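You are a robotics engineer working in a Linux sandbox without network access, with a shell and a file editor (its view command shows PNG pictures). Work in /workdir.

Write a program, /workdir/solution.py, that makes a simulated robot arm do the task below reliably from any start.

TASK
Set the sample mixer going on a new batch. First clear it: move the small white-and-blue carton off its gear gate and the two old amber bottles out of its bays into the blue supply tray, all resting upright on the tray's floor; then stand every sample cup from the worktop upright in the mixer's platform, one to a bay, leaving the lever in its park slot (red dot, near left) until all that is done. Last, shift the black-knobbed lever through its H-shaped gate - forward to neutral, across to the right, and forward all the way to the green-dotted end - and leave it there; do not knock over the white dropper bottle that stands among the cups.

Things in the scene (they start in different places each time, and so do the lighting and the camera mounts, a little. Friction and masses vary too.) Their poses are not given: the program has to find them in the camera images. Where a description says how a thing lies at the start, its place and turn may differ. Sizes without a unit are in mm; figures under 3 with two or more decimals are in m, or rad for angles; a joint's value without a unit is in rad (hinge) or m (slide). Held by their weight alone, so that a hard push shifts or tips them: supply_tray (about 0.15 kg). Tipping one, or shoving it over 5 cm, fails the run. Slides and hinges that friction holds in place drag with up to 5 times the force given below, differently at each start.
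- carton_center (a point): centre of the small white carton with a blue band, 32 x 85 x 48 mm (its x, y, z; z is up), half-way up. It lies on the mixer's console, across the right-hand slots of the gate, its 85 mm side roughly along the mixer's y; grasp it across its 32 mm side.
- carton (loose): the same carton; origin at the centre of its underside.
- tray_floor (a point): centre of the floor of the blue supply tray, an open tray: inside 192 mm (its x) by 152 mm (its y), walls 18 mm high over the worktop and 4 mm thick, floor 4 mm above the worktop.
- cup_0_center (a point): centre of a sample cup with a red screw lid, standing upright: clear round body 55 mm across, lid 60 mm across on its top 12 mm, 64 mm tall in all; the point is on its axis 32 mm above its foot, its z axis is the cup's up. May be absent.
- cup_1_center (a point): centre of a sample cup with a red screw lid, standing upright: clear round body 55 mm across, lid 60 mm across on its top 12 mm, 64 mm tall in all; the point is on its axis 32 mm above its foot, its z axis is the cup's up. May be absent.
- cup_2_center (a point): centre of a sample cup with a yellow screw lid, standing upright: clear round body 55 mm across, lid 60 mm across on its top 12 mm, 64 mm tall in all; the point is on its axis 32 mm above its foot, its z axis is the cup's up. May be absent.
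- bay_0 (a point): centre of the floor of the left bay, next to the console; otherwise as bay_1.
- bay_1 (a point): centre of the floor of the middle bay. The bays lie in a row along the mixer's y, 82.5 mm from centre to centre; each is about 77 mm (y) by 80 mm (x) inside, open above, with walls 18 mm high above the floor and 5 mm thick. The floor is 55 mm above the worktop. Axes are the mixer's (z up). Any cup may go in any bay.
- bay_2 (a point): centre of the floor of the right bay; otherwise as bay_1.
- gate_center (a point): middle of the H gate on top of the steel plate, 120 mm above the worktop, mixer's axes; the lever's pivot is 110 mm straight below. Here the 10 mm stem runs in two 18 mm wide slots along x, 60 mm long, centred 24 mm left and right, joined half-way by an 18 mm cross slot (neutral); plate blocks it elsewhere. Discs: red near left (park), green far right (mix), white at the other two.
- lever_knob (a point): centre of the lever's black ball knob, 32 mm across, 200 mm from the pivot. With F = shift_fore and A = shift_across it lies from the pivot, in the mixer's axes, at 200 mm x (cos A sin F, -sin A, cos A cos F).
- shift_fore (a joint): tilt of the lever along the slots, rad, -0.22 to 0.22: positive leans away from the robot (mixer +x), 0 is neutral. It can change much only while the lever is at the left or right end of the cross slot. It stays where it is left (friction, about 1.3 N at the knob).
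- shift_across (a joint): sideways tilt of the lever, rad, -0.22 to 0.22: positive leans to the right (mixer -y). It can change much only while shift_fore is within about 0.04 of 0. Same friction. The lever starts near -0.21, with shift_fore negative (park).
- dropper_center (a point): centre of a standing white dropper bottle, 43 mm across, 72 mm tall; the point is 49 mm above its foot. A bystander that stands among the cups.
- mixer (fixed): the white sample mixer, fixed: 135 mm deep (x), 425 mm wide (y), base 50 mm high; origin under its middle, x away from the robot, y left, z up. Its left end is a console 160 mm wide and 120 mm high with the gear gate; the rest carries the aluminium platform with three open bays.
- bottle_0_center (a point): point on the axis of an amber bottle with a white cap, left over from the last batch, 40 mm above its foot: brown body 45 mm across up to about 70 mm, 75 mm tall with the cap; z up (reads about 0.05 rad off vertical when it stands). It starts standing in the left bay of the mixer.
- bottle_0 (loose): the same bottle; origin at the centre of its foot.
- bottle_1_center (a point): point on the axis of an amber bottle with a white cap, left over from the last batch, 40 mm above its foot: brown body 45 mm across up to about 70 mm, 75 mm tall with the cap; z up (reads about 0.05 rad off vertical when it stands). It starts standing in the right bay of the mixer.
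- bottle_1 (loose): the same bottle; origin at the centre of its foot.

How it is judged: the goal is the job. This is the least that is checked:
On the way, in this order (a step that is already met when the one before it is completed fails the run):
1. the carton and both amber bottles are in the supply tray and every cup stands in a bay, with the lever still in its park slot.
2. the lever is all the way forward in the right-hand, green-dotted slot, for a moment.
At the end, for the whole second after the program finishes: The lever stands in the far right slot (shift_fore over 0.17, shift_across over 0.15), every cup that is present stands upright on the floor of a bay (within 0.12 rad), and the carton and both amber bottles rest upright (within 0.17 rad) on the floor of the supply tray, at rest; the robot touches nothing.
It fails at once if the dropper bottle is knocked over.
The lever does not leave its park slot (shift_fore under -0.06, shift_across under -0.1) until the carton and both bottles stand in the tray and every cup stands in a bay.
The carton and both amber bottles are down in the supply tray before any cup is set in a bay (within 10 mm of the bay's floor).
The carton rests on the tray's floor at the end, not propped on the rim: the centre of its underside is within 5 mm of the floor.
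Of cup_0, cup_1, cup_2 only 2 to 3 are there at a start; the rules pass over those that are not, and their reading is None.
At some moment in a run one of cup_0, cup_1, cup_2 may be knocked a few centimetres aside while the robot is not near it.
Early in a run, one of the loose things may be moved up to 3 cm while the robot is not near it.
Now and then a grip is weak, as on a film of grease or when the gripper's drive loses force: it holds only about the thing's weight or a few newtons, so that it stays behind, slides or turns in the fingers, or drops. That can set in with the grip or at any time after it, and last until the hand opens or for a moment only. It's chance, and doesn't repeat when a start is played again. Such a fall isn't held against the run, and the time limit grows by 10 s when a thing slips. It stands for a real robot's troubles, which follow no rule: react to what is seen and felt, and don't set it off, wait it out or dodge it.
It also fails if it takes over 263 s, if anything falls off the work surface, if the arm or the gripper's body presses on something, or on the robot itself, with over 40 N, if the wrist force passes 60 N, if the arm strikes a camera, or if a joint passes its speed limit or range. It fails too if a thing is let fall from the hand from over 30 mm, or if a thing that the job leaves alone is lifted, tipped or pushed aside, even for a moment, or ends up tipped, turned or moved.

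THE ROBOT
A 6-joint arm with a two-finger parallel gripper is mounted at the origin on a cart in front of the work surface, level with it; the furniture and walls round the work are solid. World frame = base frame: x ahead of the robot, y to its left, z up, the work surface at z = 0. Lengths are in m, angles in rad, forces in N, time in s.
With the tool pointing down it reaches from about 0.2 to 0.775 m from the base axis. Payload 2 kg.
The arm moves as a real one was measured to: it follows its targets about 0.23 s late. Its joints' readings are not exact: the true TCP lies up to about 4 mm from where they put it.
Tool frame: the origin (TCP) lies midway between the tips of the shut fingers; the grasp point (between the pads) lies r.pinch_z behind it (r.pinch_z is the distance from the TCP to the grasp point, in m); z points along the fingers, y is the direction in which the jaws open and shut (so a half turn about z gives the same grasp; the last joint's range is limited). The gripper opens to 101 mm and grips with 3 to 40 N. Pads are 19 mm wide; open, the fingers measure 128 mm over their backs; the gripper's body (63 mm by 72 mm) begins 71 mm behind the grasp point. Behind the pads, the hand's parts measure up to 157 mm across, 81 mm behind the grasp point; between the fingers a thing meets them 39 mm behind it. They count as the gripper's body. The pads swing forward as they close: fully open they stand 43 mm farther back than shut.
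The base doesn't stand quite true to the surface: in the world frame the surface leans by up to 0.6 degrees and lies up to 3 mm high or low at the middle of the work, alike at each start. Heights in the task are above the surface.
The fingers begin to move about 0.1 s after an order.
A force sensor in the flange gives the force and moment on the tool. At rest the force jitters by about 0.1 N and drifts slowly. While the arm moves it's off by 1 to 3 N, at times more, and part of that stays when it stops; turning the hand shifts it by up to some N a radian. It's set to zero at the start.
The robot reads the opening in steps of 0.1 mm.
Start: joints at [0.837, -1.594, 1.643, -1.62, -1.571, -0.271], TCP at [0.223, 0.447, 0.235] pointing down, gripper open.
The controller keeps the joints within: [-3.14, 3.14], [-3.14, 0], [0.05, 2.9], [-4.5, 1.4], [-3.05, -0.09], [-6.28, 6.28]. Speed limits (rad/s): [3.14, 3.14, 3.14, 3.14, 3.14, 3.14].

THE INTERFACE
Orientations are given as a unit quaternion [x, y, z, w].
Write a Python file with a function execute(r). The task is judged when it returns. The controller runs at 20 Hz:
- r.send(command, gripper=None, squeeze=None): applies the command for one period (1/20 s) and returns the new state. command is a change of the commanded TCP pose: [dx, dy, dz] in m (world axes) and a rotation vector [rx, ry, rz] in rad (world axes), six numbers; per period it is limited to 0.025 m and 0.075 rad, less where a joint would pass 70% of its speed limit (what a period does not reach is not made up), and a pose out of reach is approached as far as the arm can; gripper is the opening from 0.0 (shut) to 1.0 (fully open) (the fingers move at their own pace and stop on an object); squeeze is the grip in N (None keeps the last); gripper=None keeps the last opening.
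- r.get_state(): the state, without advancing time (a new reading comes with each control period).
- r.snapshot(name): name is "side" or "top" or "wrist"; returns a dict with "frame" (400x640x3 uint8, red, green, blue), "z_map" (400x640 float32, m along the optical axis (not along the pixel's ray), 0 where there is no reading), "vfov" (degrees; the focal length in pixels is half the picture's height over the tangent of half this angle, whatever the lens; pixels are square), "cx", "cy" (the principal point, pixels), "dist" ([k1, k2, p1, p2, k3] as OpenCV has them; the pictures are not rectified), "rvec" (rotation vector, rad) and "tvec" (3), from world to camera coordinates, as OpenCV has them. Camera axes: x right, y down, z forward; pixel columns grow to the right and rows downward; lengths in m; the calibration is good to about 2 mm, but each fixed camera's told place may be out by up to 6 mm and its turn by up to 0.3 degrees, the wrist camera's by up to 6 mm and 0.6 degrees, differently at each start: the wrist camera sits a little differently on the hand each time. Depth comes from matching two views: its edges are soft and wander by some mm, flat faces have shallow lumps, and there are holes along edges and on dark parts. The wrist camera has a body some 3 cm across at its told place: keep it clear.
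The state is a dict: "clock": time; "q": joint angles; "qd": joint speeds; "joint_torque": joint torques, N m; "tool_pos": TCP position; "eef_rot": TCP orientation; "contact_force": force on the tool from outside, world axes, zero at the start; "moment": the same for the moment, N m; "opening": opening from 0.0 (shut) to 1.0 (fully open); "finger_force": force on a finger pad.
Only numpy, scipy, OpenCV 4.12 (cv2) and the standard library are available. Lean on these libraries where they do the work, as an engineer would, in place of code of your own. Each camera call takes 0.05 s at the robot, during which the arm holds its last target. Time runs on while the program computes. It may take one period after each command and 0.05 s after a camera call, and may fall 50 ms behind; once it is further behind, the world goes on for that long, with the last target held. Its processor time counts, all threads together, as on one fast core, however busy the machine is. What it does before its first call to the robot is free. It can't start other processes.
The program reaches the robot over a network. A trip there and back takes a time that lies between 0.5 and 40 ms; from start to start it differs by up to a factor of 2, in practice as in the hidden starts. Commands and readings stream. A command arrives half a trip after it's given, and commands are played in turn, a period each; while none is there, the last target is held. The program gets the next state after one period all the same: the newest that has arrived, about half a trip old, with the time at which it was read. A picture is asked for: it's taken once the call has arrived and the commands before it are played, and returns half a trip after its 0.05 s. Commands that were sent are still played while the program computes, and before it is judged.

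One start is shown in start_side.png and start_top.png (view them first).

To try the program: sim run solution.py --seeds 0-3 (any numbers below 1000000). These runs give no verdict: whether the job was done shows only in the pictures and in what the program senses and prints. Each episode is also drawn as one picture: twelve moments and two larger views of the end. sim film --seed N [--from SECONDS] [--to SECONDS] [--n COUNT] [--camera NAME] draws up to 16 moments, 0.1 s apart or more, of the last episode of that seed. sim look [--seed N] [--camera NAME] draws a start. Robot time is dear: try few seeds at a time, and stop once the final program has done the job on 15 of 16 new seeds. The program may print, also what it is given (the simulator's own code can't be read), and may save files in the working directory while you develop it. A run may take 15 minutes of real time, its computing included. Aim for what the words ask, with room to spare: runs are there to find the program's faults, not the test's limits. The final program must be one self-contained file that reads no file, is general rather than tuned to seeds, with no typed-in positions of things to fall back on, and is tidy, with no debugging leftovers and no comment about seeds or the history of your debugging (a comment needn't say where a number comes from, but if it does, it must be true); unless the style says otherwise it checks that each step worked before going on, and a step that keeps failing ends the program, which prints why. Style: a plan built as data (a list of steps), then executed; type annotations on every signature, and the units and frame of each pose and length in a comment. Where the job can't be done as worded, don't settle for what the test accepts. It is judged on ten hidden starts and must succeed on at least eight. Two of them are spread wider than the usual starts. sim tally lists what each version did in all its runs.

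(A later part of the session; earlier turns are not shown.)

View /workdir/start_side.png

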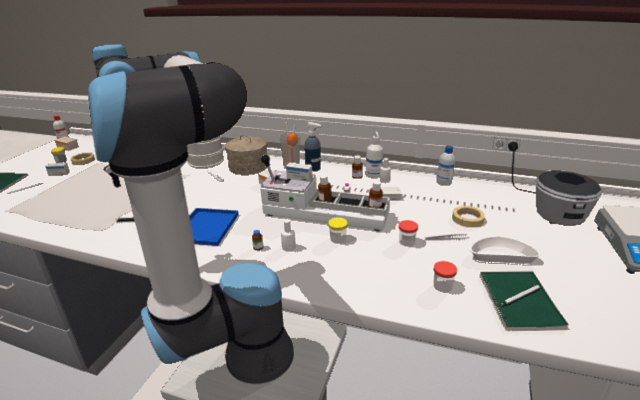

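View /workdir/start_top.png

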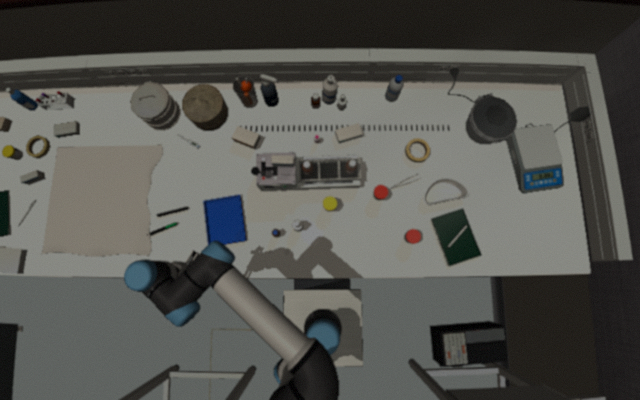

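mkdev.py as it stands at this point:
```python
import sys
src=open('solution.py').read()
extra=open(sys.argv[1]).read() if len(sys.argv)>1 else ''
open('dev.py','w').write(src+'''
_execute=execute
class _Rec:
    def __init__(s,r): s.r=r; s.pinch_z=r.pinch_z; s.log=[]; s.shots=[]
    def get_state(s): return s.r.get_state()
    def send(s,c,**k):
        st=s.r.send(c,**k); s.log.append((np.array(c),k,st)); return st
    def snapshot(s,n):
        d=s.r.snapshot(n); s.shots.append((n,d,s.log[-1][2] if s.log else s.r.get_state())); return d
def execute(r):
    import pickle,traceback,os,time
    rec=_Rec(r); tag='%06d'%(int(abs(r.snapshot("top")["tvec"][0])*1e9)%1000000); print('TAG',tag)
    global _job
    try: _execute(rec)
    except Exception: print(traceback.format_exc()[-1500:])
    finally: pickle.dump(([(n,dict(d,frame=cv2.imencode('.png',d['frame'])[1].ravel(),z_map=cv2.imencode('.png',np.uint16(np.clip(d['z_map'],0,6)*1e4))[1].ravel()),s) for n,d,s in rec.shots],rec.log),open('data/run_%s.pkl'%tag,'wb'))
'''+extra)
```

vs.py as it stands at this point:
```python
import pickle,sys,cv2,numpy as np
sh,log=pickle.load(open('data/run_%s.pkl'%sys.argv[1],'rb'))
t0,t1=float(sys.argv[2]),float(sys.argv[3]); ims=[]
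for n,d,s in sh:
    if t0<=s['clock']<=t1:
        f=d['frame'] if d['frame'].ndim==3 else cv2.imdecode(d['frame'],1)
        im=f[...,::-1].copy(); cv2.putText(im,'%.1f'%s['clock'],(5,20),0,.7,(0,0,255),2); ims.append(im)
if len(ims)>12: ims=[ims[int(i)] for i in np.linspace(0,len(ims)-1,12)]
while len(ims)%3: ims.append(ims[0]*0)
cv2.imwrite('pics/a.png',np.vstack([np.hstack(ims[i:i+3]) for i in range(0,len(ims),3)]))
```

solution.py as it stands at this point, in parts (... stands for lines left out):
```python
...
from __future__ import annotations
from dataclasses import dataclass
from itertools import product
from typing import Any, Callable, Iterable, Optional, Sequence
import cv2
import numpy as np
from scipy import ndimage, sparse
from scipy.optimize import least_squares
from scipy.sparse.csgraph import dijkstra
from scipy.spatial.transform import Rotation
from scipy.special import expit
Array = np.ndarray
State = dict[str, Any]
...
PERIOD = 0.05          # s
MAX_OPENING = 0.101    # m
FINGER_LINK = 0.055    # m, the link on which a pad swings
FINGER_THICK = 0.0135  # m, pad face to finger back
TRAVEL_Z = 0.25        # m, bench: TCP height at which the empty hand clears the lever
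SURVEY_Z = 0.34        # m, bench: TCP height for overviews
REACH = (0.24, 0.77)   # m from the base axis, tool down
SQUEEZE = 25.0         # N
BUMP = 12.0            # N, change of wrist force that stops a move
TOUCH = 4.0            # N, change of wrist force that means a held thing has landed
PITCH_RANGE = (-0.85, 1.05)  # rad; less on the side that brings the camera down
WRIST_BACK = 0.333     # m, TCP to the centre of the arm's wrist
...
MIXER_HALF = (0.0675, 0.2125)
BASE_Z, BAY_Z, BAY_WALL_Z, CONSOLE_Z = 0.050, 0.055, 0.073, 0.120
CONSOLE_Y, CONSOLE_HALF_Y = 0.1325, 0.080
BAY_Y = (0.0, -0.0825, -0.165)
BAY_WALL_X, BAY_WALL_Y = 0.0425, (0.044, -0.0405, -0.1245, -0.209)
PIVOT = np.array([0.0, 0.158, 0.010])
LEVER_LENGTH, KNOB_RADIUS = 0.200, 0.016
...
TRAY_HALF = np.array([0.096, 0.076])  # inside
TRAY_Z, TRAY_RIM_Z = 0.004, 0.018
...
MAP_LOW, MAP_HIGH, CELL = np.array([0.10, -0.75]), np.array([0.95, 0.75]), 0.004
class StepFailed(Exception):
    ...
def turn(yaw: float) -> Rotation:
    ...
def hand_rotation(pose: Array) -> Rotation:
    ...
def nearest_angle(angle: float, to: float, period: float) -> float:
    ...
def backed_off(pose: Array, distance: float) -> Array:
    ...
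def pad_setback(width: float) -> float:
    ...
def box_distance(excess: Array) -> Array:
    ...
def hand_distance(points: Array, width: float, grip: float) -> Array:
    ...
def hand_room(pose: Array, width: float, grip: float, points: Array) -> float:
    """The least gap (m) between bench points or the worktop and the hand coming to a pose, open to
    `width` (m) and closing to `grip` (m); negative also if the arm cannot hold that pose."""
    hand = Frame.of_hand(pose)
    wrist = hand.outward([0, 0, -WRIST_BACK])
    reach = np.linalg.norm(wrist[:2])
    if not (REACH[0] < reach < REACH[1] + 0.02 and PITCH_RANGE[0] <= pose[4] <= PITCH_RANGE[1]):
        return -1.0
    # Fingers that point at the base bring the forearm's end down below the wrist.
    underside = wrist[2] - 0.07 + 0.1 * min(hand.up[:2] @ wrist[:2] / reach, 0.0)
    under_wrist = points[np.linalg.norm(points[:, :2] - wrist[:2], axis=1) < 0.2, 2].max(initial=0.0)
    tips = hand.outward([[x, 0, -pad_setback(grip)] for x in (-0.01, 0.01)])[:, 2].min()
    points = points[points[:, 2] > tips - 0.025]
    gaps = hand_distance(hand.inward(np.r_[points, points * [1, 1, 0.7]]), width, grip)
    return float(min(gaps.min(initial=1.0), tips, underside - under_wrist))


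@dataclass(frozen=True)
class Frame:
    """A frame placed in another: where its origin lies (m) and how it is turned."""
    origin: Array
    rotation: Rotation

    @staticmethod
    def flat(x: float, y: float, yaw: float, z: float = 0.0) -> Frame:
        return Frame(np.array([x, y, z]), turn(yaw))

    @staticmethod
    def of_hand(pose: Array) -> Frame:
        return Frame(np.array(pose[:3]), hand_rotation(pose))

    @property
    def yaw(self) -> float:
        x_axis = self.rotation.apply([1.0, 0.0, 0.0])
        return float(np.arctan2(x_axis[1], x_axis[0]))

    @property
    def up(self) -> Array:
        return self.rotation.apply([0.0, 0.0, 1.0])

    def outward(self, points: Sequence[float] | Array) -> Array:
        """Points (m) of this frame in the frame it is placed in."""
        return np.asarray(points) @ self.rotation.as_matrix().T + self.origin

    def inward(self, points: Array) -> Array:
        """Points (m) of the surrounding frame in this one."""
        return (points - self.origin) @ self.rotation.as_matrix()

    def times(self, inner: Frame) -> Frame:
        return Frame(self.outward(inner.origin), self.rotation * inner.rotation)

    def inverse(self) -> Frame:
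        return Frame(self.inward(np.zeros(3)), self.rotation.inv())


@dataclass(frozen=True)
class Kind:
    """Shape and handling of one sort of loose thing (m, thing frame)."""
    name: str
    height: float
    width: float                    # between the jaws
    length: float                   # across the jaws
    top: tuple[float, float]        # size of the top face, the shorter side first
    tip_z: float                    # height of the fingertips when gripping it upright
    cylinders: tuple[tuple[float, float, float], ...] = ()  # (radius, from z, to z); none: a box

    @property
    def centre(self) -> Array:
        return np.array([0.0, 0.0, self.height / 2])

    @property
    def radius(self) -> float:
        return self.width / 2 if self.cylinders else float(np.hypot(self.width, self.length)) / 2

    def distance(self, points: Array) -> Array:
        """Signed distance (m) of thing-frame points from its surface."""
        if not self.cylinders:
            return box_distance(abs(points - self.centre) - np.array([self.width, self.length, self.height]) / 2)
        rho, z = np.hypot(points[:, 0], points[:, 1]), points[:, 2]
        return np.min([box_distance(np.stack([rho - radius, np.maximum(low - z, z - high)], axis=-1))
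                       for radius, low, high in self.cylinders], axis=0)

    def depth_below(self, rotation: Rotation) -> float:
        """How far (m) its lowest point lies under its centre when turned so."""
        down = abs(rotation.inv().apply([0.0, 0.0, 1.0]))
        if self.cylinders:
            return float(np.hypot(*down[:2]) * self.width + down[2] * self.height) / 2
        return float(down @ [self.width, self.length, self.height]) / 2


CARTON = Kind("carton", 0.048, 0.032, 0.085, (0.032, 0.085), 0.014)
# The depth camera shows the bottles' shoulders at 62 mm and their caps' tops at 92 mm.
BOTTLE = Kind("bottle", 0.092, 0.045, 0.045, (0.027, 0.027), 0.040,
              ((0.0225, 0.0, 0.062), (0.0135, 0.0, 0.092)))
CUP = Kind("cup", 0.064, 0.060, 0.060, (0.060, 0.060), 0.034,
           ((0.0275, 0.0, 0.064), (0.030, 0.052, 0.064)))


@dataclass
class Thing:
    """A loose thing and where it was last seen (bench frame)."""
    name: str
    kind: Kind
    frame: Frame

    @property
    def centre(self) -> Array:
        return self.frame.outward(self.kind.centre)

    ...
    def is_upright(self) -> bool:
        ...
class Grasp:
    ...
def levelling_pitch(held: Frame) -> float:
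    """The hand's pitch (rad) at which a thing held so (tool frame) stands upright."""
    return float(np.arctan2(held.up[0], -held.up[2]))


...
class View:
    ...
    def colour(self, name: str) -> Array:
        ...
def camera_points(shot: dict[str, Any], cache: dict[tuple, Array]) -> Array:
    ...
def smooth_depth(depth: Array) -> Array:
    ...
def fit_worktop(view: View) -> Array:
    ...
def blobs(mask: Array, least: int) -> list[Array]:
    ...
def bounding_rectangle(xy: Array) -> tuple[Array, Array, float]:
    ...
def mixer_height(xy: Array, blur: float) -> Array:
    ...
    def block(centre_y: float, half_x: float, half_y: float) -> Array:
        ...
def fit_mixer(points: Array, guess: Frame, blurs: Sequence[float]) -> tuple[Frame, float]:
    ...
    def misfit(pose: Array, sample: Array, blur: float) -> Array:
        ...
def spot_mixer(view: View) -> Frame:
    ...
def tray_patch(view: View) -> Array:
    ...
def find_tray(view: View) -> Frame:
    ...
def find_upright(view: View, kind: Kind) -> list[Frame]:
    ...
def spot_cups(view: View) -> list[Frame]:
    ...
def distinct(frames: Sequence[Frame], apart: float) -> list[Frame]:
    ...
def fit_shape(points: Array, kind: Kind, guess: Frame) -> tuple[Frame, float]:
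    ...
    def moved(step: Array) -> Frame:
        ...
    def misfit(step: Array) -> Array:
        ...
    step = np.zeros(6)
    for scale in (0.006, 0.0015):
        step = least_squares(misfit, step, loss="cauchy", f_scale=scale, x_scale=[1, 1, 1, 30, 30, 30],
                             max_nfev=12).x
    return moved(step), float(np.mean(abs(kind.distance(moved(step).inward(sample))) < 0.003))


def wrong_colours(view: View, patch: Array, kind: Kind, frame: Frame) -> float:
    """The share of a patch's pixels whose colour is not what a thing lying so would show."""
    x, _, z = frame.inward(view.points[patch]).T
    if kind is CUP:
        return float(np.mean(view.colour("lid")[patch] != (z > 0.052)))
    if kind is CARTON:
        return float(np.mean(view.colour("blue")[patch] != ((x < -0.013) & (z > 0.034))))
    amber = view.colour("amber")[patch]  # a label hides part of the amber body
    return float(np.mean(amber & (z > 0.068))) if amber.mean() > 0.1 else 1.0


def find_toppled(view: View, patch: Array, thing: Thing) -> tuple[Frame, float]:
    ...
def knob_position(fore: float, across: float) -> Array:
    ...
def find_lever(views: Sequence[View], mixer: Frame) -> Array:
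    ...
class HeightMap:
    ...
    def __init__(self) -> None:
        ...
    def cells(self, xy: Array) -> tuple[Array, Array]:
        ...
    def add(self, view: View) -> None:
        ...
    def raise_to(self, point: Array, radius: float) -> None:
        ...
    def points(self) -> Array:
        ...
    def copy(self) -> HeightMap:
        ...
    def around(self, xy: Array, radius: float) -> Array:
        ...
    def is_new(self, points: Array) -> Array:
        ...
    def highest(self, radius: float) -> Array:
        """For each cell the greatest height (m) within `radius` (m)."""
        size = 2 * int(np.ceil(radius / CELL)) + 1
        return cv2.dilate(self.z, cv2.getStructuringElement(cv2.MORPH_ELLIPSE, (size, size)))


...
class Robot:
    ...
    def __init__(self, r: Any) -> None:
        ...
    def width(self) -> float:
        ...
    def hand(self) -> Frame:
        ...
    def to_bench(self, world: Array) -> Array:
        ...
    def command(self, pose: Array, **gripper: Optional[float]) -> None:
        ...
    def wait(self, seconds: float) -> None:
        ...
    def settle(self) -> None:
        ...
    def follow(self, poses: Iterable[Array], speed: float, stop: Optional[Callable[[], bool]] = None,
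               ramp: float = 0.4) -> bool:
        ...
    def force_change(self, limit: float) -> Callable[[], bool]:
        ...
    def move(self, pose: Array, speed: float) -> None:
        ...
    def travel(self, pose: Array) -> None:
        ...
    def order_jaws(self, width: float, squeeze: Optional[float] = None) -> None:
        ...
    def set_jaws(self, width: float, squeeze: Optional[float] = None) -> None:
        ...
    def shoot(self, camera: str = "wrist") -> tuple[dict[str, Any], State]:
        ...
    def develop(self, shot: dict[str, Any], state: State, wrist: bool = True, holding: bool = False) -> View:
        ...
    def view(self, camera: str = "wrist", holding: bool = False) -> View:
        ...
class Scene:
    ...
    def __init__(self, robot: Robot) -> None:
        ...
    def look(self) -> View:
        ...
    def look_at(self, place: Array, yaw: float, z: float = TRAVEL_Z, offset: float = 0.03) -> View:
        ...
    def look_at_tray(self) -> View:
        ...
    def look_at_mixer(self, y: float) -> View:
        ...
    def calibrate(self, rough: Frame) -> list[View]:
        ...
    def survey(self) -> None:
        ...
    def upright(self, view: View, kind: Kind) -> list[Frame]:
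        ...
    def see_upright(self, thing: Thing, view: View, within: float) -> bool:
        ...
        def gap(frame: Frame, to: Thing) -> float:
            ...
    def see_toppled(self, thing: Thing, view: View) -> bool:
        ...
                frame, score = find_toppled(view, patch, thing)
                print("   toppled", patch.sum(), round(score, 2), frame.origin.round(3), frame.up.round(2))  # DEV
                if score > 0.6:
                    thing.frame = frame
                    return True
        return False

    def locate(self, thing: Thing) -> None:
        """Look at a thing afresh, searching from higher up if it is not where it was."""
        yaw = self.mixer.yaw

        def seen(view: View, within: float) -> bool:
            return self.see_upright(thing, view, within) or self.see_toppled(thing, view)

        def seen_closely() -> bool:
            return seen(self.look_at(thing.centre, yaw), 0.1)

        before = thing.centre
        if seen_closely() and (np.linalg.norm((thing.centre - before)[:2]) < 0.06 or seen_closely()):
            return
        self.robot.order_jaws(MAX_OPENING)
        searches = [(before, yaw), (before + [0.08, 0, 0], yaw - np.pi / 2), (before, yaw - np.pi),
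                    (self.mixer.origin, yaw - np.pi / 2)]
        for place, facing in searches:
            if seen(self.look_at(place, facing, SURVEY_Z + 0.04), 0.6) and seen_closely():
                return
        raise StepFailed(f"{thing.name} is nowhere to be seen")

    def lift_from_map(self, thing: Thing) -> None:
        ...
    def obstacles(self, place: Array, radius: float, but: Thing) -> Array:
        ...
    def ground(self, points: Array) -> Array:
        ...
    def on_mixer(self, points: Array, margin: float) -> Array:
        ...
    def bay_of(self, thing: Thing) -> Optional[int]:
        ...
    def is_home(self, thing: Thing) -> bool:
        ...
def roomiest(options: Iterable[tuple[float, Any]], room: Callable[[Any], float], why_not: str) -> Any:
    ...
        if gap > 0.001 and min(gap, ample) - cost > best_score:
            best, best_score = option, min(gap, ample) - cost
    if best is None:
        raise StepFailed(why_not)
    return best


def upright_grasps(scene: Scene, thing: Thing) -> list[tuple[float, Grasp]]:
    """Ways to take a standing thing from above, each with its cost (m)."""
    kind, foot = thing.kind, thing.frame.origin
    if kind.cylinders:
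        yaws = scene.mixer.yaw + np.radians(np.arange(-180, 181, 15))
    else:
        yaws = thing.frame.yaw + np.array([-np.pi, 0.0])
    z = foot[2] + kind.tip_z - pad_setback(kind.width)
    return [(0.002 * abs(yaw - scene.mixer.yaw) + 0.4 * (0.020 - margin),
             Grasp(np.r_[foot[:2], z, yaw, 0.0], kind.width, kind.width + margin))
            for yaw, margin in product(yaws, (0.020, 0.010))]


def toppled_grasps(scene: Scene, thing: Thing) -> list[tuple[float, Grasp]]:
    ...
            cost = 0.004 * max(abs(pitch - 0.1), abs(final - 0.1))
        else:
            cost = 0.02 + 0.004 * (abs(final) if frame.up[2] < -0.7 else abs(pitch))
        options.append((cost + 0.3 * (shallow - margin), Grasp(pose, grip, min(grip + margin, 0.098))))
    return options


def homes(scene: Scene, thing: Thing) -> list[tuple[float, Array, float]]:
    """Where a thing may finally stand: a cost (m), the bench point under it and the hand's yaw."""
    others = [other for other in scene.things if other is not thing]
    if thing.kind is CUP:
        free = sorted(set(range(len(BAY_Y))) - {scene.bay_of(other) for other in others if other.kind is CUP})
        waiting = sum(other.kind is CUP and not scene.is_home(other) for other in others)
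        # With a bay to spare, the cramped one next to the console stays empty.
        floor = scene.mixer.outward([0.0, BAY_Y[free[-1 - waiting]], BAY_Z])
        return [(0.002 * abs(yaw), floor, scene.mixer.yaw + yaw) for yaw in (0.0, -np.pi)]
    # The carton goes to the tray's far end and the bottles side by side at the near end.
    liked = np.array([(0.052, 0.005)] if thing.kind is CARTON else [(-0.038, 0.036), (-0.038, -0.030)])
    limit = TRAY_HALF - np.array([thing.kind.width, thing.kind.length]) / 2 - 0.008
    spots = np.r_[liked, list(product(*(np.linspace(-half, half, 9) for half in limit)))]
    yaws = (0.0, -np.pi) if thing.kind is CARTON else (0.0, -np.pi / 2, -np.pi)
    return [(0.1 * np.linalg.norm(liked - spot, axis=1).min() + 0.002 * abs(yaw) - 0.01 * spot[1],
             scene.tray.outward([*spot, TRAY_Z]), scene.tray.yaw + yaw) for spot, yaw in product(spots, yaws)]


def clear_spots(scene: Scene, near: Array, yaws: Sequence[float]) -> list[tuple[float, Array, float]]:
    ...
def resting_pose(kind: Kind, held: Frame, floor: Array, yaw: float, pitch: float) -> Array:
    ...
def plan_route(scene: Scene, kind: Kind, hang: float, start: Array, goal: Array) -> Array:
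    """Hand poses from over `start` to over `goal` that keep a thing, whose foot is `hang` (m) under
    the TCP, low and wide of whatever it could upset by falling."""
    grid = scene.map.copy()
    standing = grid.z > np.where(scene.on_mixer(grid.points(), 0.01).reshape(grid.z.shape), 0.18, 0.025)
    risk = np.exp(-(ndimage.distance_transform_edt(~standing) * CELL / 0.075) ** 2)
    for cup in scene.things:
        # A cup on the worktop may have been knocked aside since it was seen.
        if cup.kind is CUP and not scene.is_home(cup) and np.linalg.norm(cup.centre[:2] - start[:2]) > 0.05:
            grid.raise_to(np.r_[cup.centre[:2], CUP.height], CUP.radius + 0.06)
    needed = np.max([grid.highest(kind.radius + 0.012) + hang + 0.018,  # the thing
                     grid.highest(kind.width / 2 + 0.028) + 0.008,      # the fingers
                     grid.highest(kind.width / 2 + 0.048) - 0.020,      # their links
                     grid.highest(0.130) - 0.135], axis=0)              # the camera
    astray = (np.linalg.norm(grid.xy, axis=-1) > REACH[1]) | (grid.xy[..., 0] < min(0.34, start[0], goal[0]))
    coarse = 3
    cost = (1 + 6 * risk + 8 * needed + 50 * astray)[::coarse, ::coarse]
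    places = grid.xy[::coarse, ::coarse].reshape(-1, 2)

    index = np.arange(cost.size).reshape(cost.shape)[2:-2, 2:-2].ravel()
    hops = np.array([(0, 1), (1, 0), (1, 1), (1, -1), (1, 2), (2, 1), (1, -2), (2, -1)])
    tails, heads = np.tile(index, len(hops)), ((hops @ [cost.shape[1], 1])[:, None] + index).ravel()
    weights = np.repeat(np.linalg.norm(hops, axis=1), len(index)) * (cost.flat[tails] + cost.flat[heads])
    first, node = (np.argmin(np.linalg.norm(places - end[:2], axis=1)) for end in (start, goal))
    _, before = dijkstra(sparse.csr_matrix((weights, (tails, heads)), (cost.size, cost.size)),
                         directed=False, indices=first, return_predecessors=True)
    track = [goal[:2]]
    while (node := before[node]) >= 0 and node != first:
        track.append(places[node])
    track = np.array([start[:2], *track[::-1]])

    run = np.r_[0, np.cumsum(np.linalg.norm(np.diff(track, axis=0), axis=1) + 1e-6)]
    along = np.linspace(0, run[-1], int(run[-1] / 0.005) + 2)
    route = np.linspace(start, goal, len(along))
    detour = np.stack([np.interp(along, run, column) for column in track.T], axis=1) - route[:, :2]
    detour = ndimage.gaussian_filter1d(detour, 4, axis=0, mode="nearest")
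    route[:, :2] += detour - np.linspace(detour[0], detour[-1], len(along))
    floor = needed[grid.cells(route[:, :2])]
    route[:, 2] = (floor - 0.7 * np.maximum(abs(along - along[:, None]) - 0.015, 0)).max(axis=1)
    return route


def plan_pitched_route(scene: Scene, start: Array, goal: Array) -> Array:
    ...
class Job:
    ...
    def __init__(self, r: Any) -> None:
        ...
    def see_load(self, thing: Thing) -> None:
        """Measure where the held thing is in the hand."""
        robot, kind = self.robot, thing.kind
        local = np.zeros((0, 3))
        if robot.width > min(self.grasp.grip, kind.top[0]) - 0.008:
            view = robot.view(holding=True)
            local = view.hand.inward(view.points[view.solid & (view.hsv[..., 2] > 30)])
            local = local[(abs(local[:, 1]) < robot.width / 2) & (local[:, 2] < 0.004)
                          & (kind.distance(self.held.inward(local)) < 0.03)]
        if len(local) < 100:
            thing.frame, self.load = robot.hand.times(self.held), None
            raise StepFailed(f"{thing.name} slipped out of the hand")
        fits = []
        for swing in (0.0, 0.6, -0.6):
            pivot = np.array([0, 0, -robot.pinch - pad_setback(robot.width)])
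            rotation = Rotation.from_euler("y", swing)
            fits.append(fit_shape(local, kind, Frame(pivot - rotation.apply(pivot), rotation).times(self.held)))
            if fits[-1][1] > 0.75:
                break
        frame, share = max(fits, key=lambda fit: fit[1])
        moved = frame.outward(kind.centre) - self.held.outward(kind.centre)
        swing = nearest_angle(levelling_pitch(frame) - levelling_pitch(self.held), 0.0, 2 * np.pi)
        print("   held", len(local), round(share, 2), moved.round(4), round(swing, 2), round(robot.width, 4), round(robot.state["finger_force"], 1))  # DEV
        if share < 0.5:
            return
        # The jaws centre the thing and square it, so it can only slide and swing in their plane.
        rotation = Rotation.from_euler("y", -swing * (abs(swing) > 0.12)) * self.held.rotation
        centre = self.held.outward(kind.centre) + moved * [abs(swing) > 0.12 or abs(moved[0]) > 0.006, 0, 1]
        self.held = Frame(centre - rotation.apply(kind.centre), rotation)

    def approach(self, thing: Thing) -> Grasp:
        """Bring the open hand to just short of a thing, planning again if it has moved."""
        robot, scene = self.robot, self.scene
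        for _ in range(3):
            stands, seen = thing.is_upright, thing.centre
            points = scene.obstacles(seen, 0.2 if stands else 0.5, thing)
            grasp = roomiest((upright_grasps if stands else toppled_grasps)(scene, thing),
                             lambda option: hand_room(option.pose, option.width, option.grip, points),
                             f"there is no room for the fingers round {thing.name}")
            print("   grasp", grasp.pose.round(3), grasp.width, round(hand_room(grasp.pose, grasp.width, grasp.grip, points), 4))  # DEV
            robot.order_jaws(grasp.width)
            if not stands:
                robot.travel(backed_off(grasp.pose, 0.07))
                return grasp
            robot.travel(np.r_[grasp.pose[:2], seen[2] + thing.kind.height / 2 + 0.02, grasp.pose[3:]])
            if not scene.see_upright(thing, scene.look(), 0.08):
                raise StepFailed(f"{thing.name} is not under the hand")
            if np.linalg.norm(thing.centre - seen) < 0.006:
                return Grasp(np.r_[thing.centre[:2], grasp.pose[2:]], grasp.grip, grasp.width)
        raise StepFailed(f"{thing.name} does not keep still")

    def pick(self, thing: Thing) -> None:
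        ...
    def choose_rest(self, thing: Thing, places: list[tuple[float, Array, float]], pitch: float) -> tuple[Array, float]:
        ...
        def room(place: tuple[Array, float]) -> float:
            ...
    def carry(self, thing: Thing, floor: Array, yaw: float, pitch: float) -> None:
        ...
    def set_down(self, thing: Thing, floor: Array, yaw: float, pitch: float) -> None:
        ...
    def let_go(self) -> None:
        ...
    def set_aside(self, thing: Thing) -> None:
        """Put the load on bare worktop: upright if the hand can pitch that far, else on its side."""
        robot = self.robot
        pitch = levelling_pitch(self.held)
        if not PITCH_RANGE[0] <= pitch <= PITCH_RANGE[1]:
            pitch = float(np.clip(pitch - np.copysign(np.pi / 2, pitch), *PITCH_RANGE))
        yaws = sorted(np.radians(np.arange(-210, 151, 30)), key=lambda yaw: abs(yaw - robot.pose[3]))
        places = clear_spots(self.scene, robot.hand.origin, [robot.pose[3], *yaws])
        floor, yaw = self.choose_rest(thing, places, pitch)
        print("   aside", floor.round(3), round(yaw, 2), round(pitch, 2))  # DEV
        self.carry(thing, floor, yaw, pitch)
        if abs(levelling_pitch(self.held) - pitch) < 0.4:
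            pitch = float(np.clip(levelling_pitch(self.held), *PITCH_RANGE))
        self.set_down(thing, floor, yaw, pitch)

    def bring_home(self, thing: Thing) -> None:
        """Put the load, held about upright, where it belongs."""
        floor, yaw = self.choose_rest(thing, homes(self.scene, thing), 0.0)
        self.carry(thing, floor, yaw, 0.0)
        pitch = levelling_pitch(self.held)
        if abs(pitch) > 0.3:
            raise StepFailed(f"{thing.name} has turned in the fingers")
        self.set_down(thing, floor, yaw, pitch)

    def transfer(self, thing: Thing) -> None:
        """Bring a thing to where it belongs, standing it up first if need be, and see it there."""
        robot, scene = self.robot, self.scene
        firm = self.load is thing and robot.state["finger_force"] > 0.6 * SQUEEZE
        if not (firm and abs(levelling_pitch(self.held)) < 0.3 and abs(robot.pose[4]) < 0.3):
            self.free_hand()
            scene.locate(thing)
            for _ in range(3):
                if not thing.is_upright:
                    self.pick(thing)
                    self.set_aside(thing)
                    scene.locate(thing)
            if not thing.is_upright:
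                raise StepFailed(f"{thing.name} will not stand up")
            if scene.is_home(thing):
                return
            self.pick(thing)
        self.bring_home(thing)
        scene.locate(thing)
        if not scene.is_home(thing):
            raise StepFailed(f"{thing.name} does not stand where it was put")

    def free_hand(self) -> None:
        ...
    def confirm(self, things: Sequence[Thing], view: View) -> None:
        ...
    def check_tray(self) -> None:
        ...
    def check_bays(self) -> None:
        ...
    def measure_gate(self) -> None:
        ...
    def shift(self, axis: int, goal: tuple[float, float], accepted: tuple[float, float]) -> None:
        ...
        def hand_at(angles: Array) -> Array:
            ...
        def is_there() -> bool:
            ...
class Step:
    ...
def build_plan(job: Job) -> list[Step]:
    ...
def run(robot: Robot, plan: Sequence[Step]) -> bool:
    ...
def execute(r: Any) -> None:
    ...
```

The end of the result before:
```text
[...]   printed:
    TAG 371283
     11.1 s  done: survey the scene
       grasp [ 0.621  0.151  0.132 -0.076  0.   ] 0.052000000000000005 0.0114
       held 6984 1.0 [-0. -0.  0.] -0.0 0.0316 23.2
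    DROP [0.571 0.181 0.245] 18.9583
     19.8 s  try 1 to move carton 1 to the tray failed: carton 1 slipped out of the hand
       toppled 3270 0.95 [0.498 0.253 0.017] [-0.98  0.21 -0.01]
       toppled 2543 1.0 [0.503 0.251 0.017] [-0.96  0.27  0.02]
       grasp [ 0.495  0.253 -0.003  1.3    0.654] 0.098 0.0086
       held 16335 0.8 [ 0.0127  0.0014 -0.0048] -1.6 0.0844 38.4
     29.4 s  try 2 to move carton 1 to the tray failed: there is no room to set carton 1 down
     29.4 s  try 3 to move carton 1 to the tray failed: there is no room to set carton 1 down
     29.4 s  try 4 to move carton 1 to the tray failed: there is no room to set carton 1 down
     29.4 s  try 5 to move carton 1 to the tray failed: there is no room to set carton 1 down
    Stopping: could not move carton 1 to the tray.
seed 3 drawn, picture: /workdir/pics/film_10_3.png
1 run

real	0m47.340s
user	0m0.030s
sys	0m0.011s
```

```bash
cd /workdir; cat > ed.py <<'E'
class Ed:
    def __enter__(s): s.t=open('/workdir/solution.py').read(); return s
    def __call__(s,x,y): assert s.t.count(x)==1,(x,s.t.count(x)); s.t=s.t.replace(x,y)
    def __exit__(s,e,*a):
        if e is None: open('/workdir/solution.py','w').write(s.t)
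E
python3 - <<'E'
from ed import Ed
with Ed() as rep:
    rep("np.arctan2(held.up[0], -held.up[2])","np.arctan2(-held.up[0], -held.up[2])")
    rep('"y", -swing * (abs','"y", swing * (abs')
    rep('''            local = view.hand.inward(view.points[view.solid & (view.hsv[..., 2] > 30)])
''','''            points = view.points[view.solid & (view.hsv[..., 2] > 30)]
            local = view.hand.inward(points[self.scene.map.is_new(points)])
''')
    rep('''        size = 2 * int(np.ceil(radius / CELL)) + 1
        return cv2.dilate(self.z, cv2.getStructuringElement(cv2.MORPH_ELLIPSE, (size, size)))
''','''        strides, rest = divmod(int(np.ceil(radius / CELL)), 5)
        heights = self.z
        for reach in [5] * strides + [rest]:
            heights = cv2.dilate(heights, cv2.getStructuringElement(cv2.MORPH_ELLIPSE, (2 * reach + 1,) * 2))
        return heights
''')
    rep("8 * needed + 50","15 * ndimage.maximum_filter(needed, 7) + 50")
E
python3 mkdev.py x_drop.py; time sim run dev.py --seeds 3
```

```text
seed 3: ran (51.22 s, 1.68 s of it while the program computed)
  peaks (forces smoothed over 0.04 s; joint_speed as a share of its limit): {'wrist_N': 16.5, 'joint_speed': 0.39}
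  printed:
    TAG 371283
     11.1 s  done: survey the scene
       grasp [ 0.621  0.151  0.132 -0.072  0.   ] 0.052000000000000005 0.012
       held 6965 1.0 [ 0.0004  0.     -0.0001] 0.0 0.0316 23.1
    DROP [0.677 0.248 0.153] 18.9083
     19.7 s  try 1 to move carton 1 to the tray failed: carton 1 slipped out of the hand
       toppled 1759 0.95 [0.703 0.361 0.032] [-0.97  0.25  0.01]
       grasp [ 0.672  0.376  0.011 -0.17   0.   ] 0.052000000000000005 0.0142
       held 7075 1.0 [-0.0001 -0.     -0.0001] 0.0 0.0316 23.3
       held 6993 1.0 [0.0001 0.     0.    ] 0.01 0.0316 23.4
       touch 0.0021 32.8417
     35.0 s  done: move carton 1 to the tray
       grasp [0.624 0.056 0.09  0.013 0.   ] 0.065 0.0214
       held 4261 1.0 [-0.0026 -0.0004  0.0002] -0.05 0.043 23.9
    DROP [0.548 0.166 0.193] 43.8583
     44.7 s  try 1 to move bottle 1 to the tray failed: bottle 1 slipped out of the hand
     46.6 s  try 2 to move bottle 1 to the tray failed: there is no room for the fingers round bottle 1
     47.7 s  try 3 to move bottle 1 to the tray failed: there is no room for the fingers round bottle 1
     48.5 s  try 4 to move bottle 1 to the tray failed: there is no room for the fingers round bottle 1
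     49.5 s  try 5 to move bottle 1 to the tray failed: there is no room for the fingers round bottle 1
    Stopping: could not move bottle 1 to the tray.
seed 3 drawn, picture: /workdir/pics/film_11_3.png
1 run

real	0m59.312s
user	0m0.025s
sys	0m0.011s
```

```bash
cd /workdir; python3 vs.py 371283 19 47; sim film --seed 3 --from 18.5 --to 22 --n 12 --camera wrist
```

View /workdir/pics/a.png

```text
picture: /workdir/pics/part_0_3.png
```

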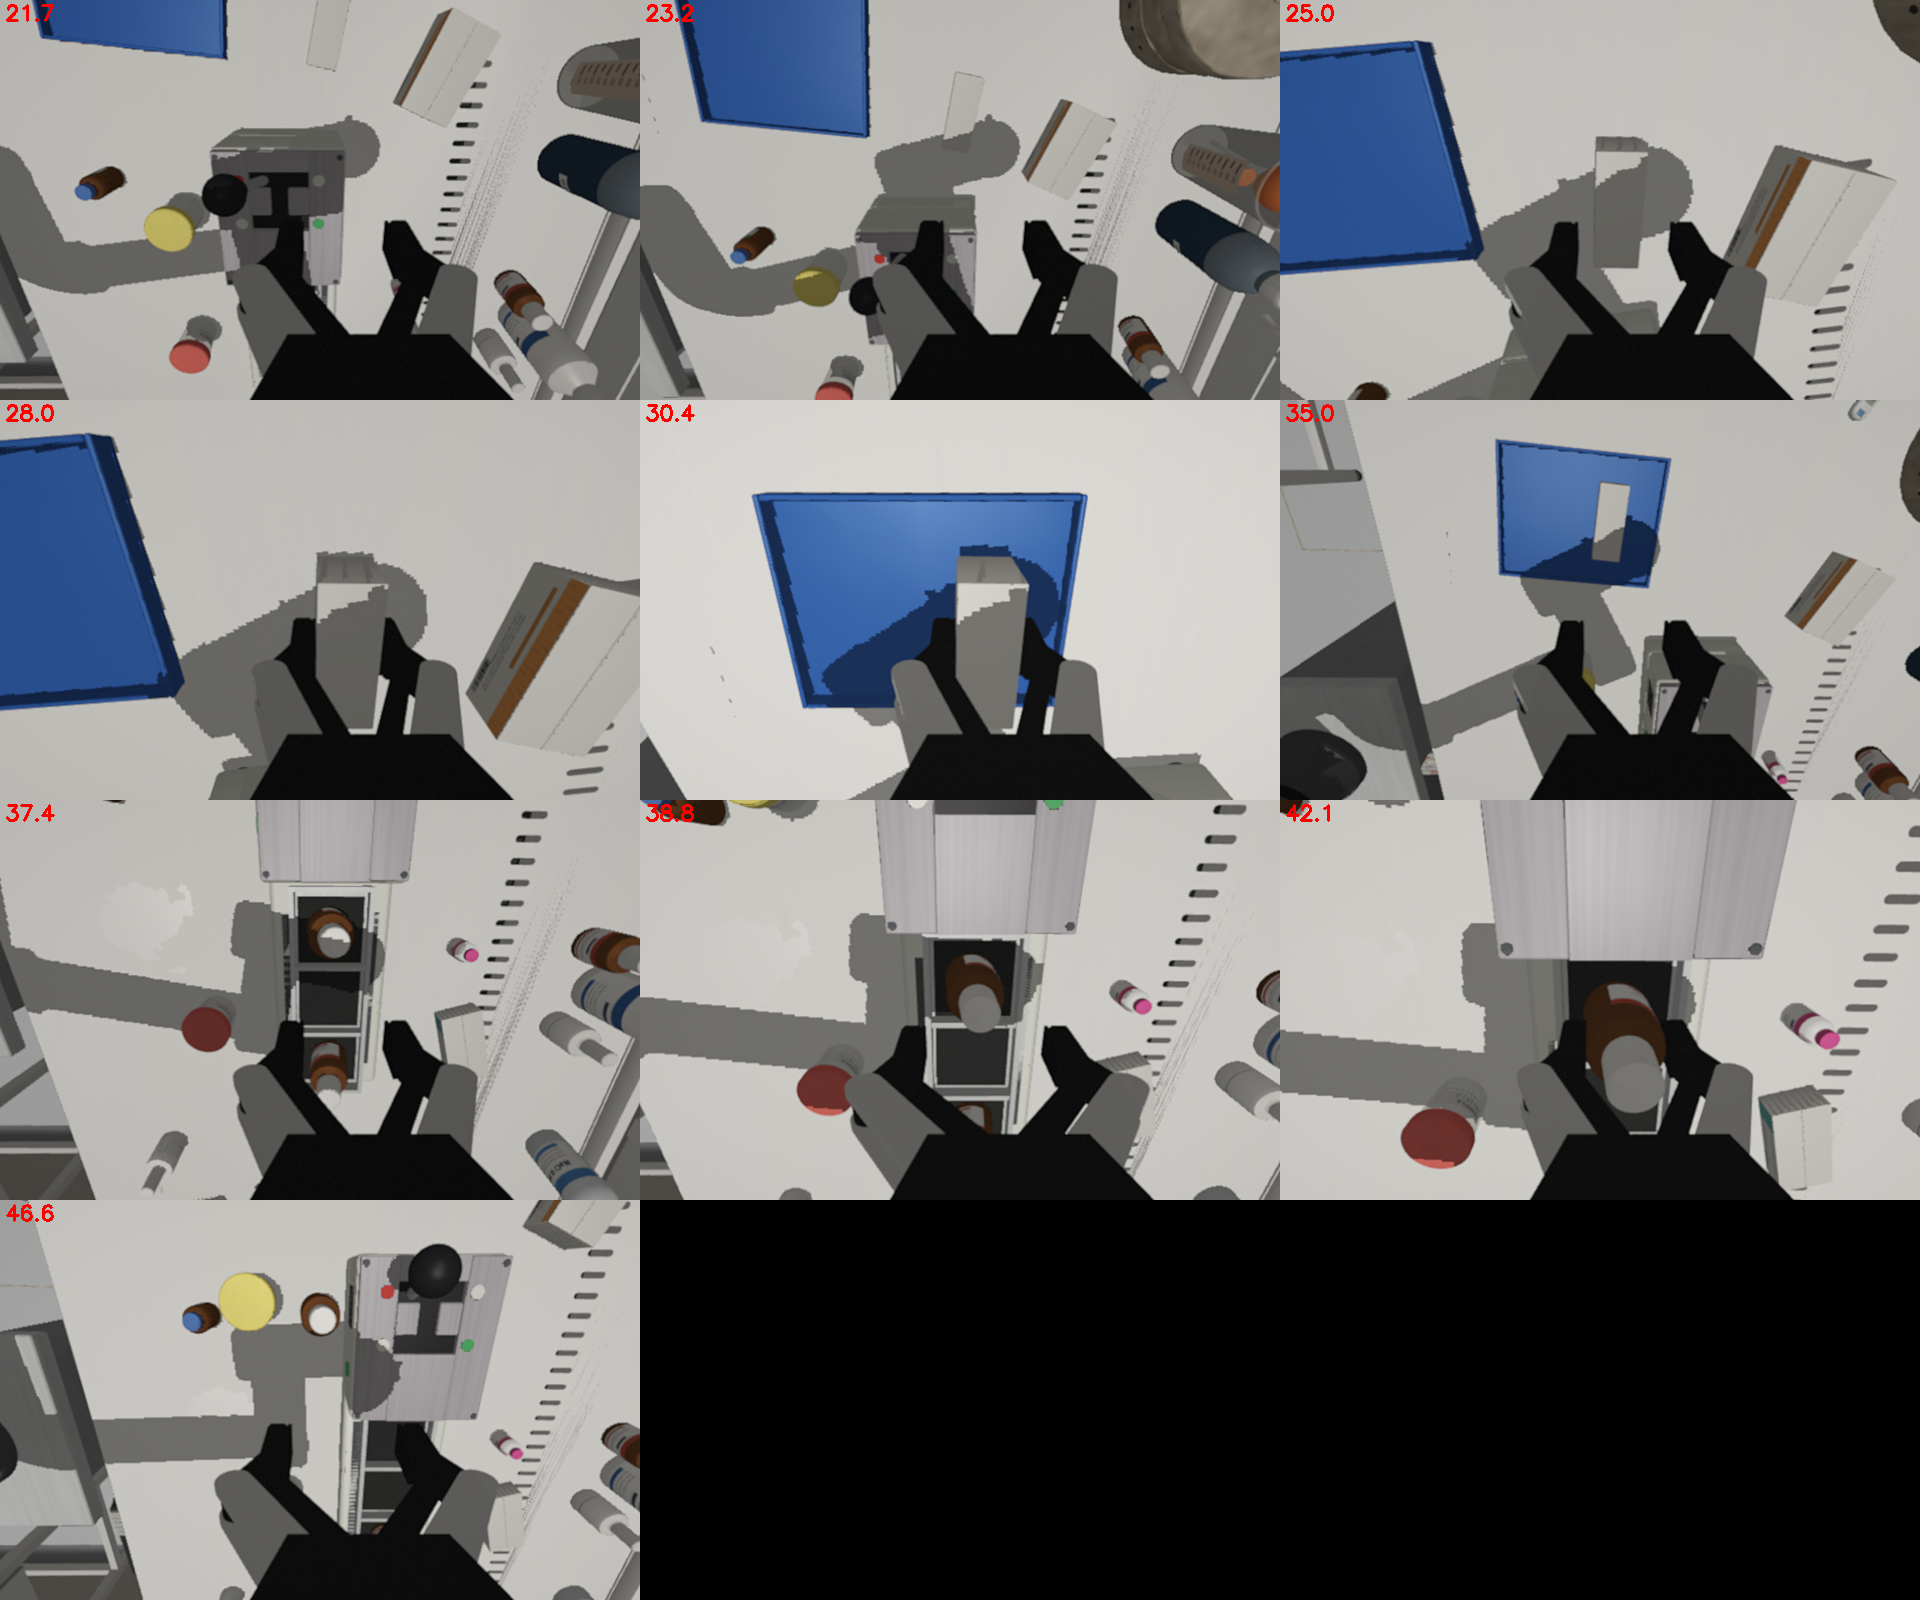

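```bash
cd /workdir; python3 - <<'E'
from ed import Ed
with Ed() as rep:
    rep('''    frame: Frame

    @property
    def centre(self) -> Array:
        return self.frame''','''    frame: Frame
    fell: bool = False  # it has fallen and not been seen the right way up since

    @property
    def centre(self) -> Array:
        return self.frame''')
    rep('''    def locate(self, thing: Thing) -> None:
        """Look at a thing afresh, searching from higher up if it is not where it was."""
''','''    def orient_carton(self, carton: Thing) -> None:
        """The carton's shape does not tell which way up it is, so look at both sides for its band."""
        frame, centre = carton.frame, CARTON.centre
        turns = [Rotation.identity(), *Rotation.from_rotvec(np.pi * np.eye(3))]
        frames = [frame.times(Frame(centre - half_turn.apply(centre), half_turn)) for half_turn in turns]
        side = frame.rotation.apply([0.2, 0, 0])
        if abs(side[2]) < 0.1:
            wrong = np.array([0.0, 20.0, 20.0, 10.0])  # pixels; the head start settles a draw
            for place in (carton.centre - side, carton.centre + side):
                view = self.look_at(place, nearest_angle(np.arctan2(side[1], side[0]), self.mixer.yaw, np.pi))
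                patch = view.valid & (view.points[..., 2] > carton.centre[2] - 0.018)
                patch[patch] = abs(CARTON.distance(frame.inward(view.points[patch]))) < 0.003
                if patch.any():
                    wrong += [patch.sum() * wrong_colours(view, patch, CARTON, option) for option in frames]
            print("   orient", wrong)  # DEV
            carton.frame = frames[int(np.argmin(wrong))]

    def locate(self, thing: Thing) -> None:
        """Find where and how a thing lies now."""
        self.search(thing)
        if thing.fell and thing.kind is CARTON:
            self.orient_carton(thing)
        thing.fell = not thing.is_upright

    def search(self, thing: Thing) -> None:
        """Look at a thing afresh, and from higher up if it is not where it was."""
''')
    rep("            thing.frame, self.load = robot.hand.times(self.held), None\n","            thing.frame, thing.fell, self.load = robot.hand.times(self.held), True, None\n")
    a=rep.t.index('def upright_grasps'); b=rep.t.index('def homes(')
    rep.t=rep.t[:a]+'''def pinching(scene: Scene, point: Array, yaw: float, pitch: float, grip: float) -> Array:
    """The hand pose that has the middle of its pads, `grip` (m) apart, at a bench point."""
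    return backed_off(np.r_[point, yaw, pitch], -scene.robot.pinch - pad_setback(grip))


def upright_grasps(scene: Scene, thing: Thing) -> list[tuple[float, Grasp]]:
    """Ways to take a standing thing, each with its cost (m); straight from above costs least."""
    kind = thing.kind
    if kind.cylinders:
        yaws = scene.mixer.yaw + np.radians(np.arange(-180, 181, 15))
    else:
        yaws = nearest_angle(thing.frame.yaw, 0.0, np.pi) + np.array([-np.pi, 0.0])
    point = thing.frame.origin + [0, 0, kind.tip_z + scene.robot.pinch]
    return [(0.002 * abs(yaw - scene.mixer.yaw) + 0.4 * (0.020 - margin) + 0.03 * abs(pitch),
             Grasp(pinching(scene, point, yaw, pitch, kind.width), kind.width, kind.width + margin))
            for yaw, pitch, margin in product(yaws, (0.0, 0.45, -0.45), (0.020, 0.010))]


def toppled_grasps(scene: Scene, thing: Thing) -> list[tuple[float, Grasp]]:
    """Ways to take a toppled thing so that pitching the hand turns it towards upright, each with
    its cost (m). Those that can turn it all the way cost least."""
    kind, frame = thing.kind, thing.frame
    if kind.cylinders:
        jaws, grip = np.cross(frame.up, [0, 0, 1]) + [1e-6, 0, 0], 2 * kind.cylinders[0][0]
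    else:
        jaws, grip = min(zip(frame.rotation.as_matrix().T, (kind.width, kind.length)),
                         key=lambda side: abs(side[0][2]) + 3 * side[1])
    heading = nearest_angle(np.arctan2(jaws[1], jaws[0]), scene.mixer.yaw, np.pi)
    middle = frame.outward([0, 0, min(kind.height / 2, 0.038)])
    throat = np.array([[x, 0, -scene.robot.pinch - pad_setback(grip) - 0.035] for x in (-0.007, 0.0, 0.007)])  # tool
    options = []
    for yaw, pitch, shallow in product((heading, heading - np.copysign(np.pi, heading)),
                                       np.radians(np.arange(-45, 61, 7.5)), (0.007, 0.012, 0.017)):
        pose = backed_off(pinching(scene, middle, yaw, pitch, grip), shallow)
        held = Frame.of_hand(pose).inverse().times(frame)
        if kind.distance(held.inward(throat)).min() < 0:
            continue
        final = levelling_pitch(held)
        if PITCH_RANGE[0] + 0.05 < final < PITCH_RANGE[1] - 0.05:
            cost = 0.004 * max(abs(pitch - 0.1), abs(final - 0.1))
        elif frame.up[2] < -0.7:  # upside down: on to its side first
            cost = 0.02 + 0.01 * abs(abs(pitch) - np.pi / 4)
        else:                     # hemmed in: out into the open first
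            cost = 0.02 + 0.004 * abs(pitch)
        options += [(cost + 0.5 * shallow + 0.3 * (0.022 - margin), Grasp(pose, grip, min(grip + margin, 0.098)))
                    for margin in (0.022, 0.012)]
    return options


'''+rep.t[b:]
    rep('''            if not stands:
                robot.travel(backed_off(grasp.pose, 0.07))
                return grasp
            robot.travel(np.r_[grasp.pose[:2], seen[2] + thing.kind.height / 2 + 0.02, grasp.pose[3:]])
''','''            robot.travel(backed_off(grasp.pose, thing.kind.height - thing.kind.tip_z + 0.027 if stands else 0.07))
            if not stands:
                return grasp
''')
    rep("Grasp(np.r_[thing.centre[:2], grasp.pose[2:]], grasp.grip","Grasp(grasp.pose + np.r_[(thing.centre - seen)[:2], 0, 0, 0], grasp.grip")
    rep("scene.obstacles(seen, 0.2 if stands else 0.5, thing)","scene.obstacles(seen, 0.3 if stands else 0.5, thing)")
    rep('''        floor, yaw = self.choose_rest(thing, homes(self.scene, thing), 0.0)
        self.carry(thing, floor, yaw, 0.0)
        pitch = levelling_pitch(self.held)
        if abs(pitch) > 0.3:
            raise StepFailed(f"{thing.name} has turned in the fingers")
        self.set_down(thing, floor, yaw, pitch)
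''','''        pitch = levelling_pitch(self.held)
        floor, yaw = self.choose_rest(thing, homes(self.scene, thing), pitch)
        self.carry(thing, floor, yaw, pitch)
        if abs(levelling_pitch(self.held) - pitch) > 0.3:
            raise StepFailed(f"{thing.name} has turned in the fingers")
        self.set_down(thing, floor, yaw, levelling_pitch(self.held))
''')
    rep("""            for _ in range(3):
                if not thing.is_upright:""","""            for _ in range(4):
                if not thing.is_upright:""")
E
python3 mkdev.py x_drop.py; time sim run dev.py --seeds 3
```

```text
seed 3: stopped at 207.62 s: the arm or the gripper's body pressed on something with over 40 N (207.62 s, 4.71 s of it while the program computed)
  peaks (forces smoothed over 0.04 s; joint_speed as a share of its limit): {'wrist_N': 39.91, 'joint_speed': 0.6}
  printed:
    TAG 371283
     11.1 s  done: survey the scene
       grasp [ 0.621  0.151  0.132 -0.072  0.   ] 0.052000000000000005 0.012
       held 6944 1.0 [-0.0001 -0.0011 -0.0002] 0.0 0.0316 23.1
    DROP [0.677 0.248 0.153] 18.9667
     19.8 s  try 1 to move carton 1 to the tray failed: carton 1 slipped out of the hand
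       toppled 2080 0.94 [0.689 0.363 0.033] [-0.99 -0.1  -0.01]
       orient [1103.  104.  233.  521.]
       grasp [ 0.664  0.366  0.013  0.113 -0.131] 0.054 0.015
       held 7429 1.0 [-0.0013 -0.     -0.0013] 0.0 0.0316 23.4
       aside [0.454 0.276 0.   ] 0.11 1.05
       held 7344 1.0 [-0.0019 -0.0001 -0.0003] -0.0 0.0316 23.4
       touch -0.0009 41.8167
       toppled 1147 0.99 [0.456 0.319 0.045] [-0.1 -1.   0. ]
       orient [223. 570. 251. 375.]
       grasp [ 0.453  0.296  0.044 -0.098 -0.654] 0.054 0.0146
       held 5290 1.0 [-0.0008  0.0002 -0.0004] -0.01 0.0349 21.6
       aside [0.39  0.084 0.   ] 1.05 0.91
       held 5293 1.0 [-0.0015  0.001  -0.0008] 0.0 0.0349 21.6
       touch 0.0026 67.1583
       orient [693. 258. 358. 669.]
     76.5 s  try 2 to move carton 1 to the tray failed: there is no room for the fingers round carton 1
       orient [630. 411. 425. 894.]
       grasp [ 0.39   0.077  0.025  1.042 -0.654] 0.054 0.0013
       held 7524 1.0 [-0.0005  0.0013  0.0007] -0.0 0.0314 22.6
       aside [0.39  0.084 0.   ] 1.04 0.92
       held 7455 1.0 [-0.0002 -0.      0.0002] 0.0 0.0314 22.8
       touch 0.0013 97.4333
       toppled 1119 1.0 [0.371 0.091 0.045] [ 0.88 -0.48 -0.01]
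       orient [652. 220. 798. 554.]
       grasp [0.4   0.075 0.038 1.069 0.916] 0.054 0.0182
       held 8508 1.0 [ 0.0026 -0.0011 -0.0018] -0.01 0.0316 23.5
       aside [0.39  0.084 0.   ] 0.52 -0.64
       held 8483 1.0 [ 0.0012  0.0015 -0.0009] -0.01 0.0316 23.4
       touch 0.0013 121.5917
       orient [667. 423. 408. 852.]
       grasp [ 0.386  0.094  0.017  0.514 -0.654] 0.054 0.0141
       held 8244 1.0 [-0.0004  0.0011  0.0005] -0.0 0.0316 22.6
       aside [0.39  0.084 0.   ] 1.05 0.92
       held 8168 1.0 [-0.0001  0.0013  0.0001] -0.0 0.0316 22.7
       touch 0.0003 143.5833
       toppled 1175 0.97 [0.372 0.092 0.045] [ 0.87 -0.49  0.  ]
       orient [522. 838. 214. 662.]
       grasp [0.401 0.076 0.038 1.057 0.916] 0.054 0.0188
       held 8607 1.0 [ 0.0021 -0.     -0.0032] 0.0 0.0316 23.4
       aside [0.39  0.084 0.   ] 0.52 -0.66
       held 8624 1.0 [ 0.0016  0.0016 -0.0004] 0.01 0.0316 23.4
       touch 0.001 168.0083
       orient [678. 448. 430. 877.]
    176.2 s  try 3 to move carton 1 to the tray failed: carton 1 will not stand up
       orient [647. 442. 430. 875.]
       grasp [ 0.385  0.094  0.018  0.512 -0.654] 0.054 0.0141
       held 8242 1.0 [-0.0004  0.0011  0.0005] -0.0 0.0316 22.6
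       aside [0.39  0.084 0.   ] 1.05 0.92
       held 8069 1.0 [-0.0014 -0.002  -0.0009] -0.0 0.0316 22.7
       touch 0.0008 195.5417
       toppled 1156 0.98 [0.372 0.091 0.045] [ 0.91 -0.4  -0.01]
       orient [526. 760. 221. 449.]
       grasp [0.395 0.081 0.044 1.154 0.916] 0.054 0.0097
seed 3 drawn, picture: /workdir/pics/film_12_3.png
1 run

real	3m19.410s
user	0m0.032s
sys	0m0.009s
```

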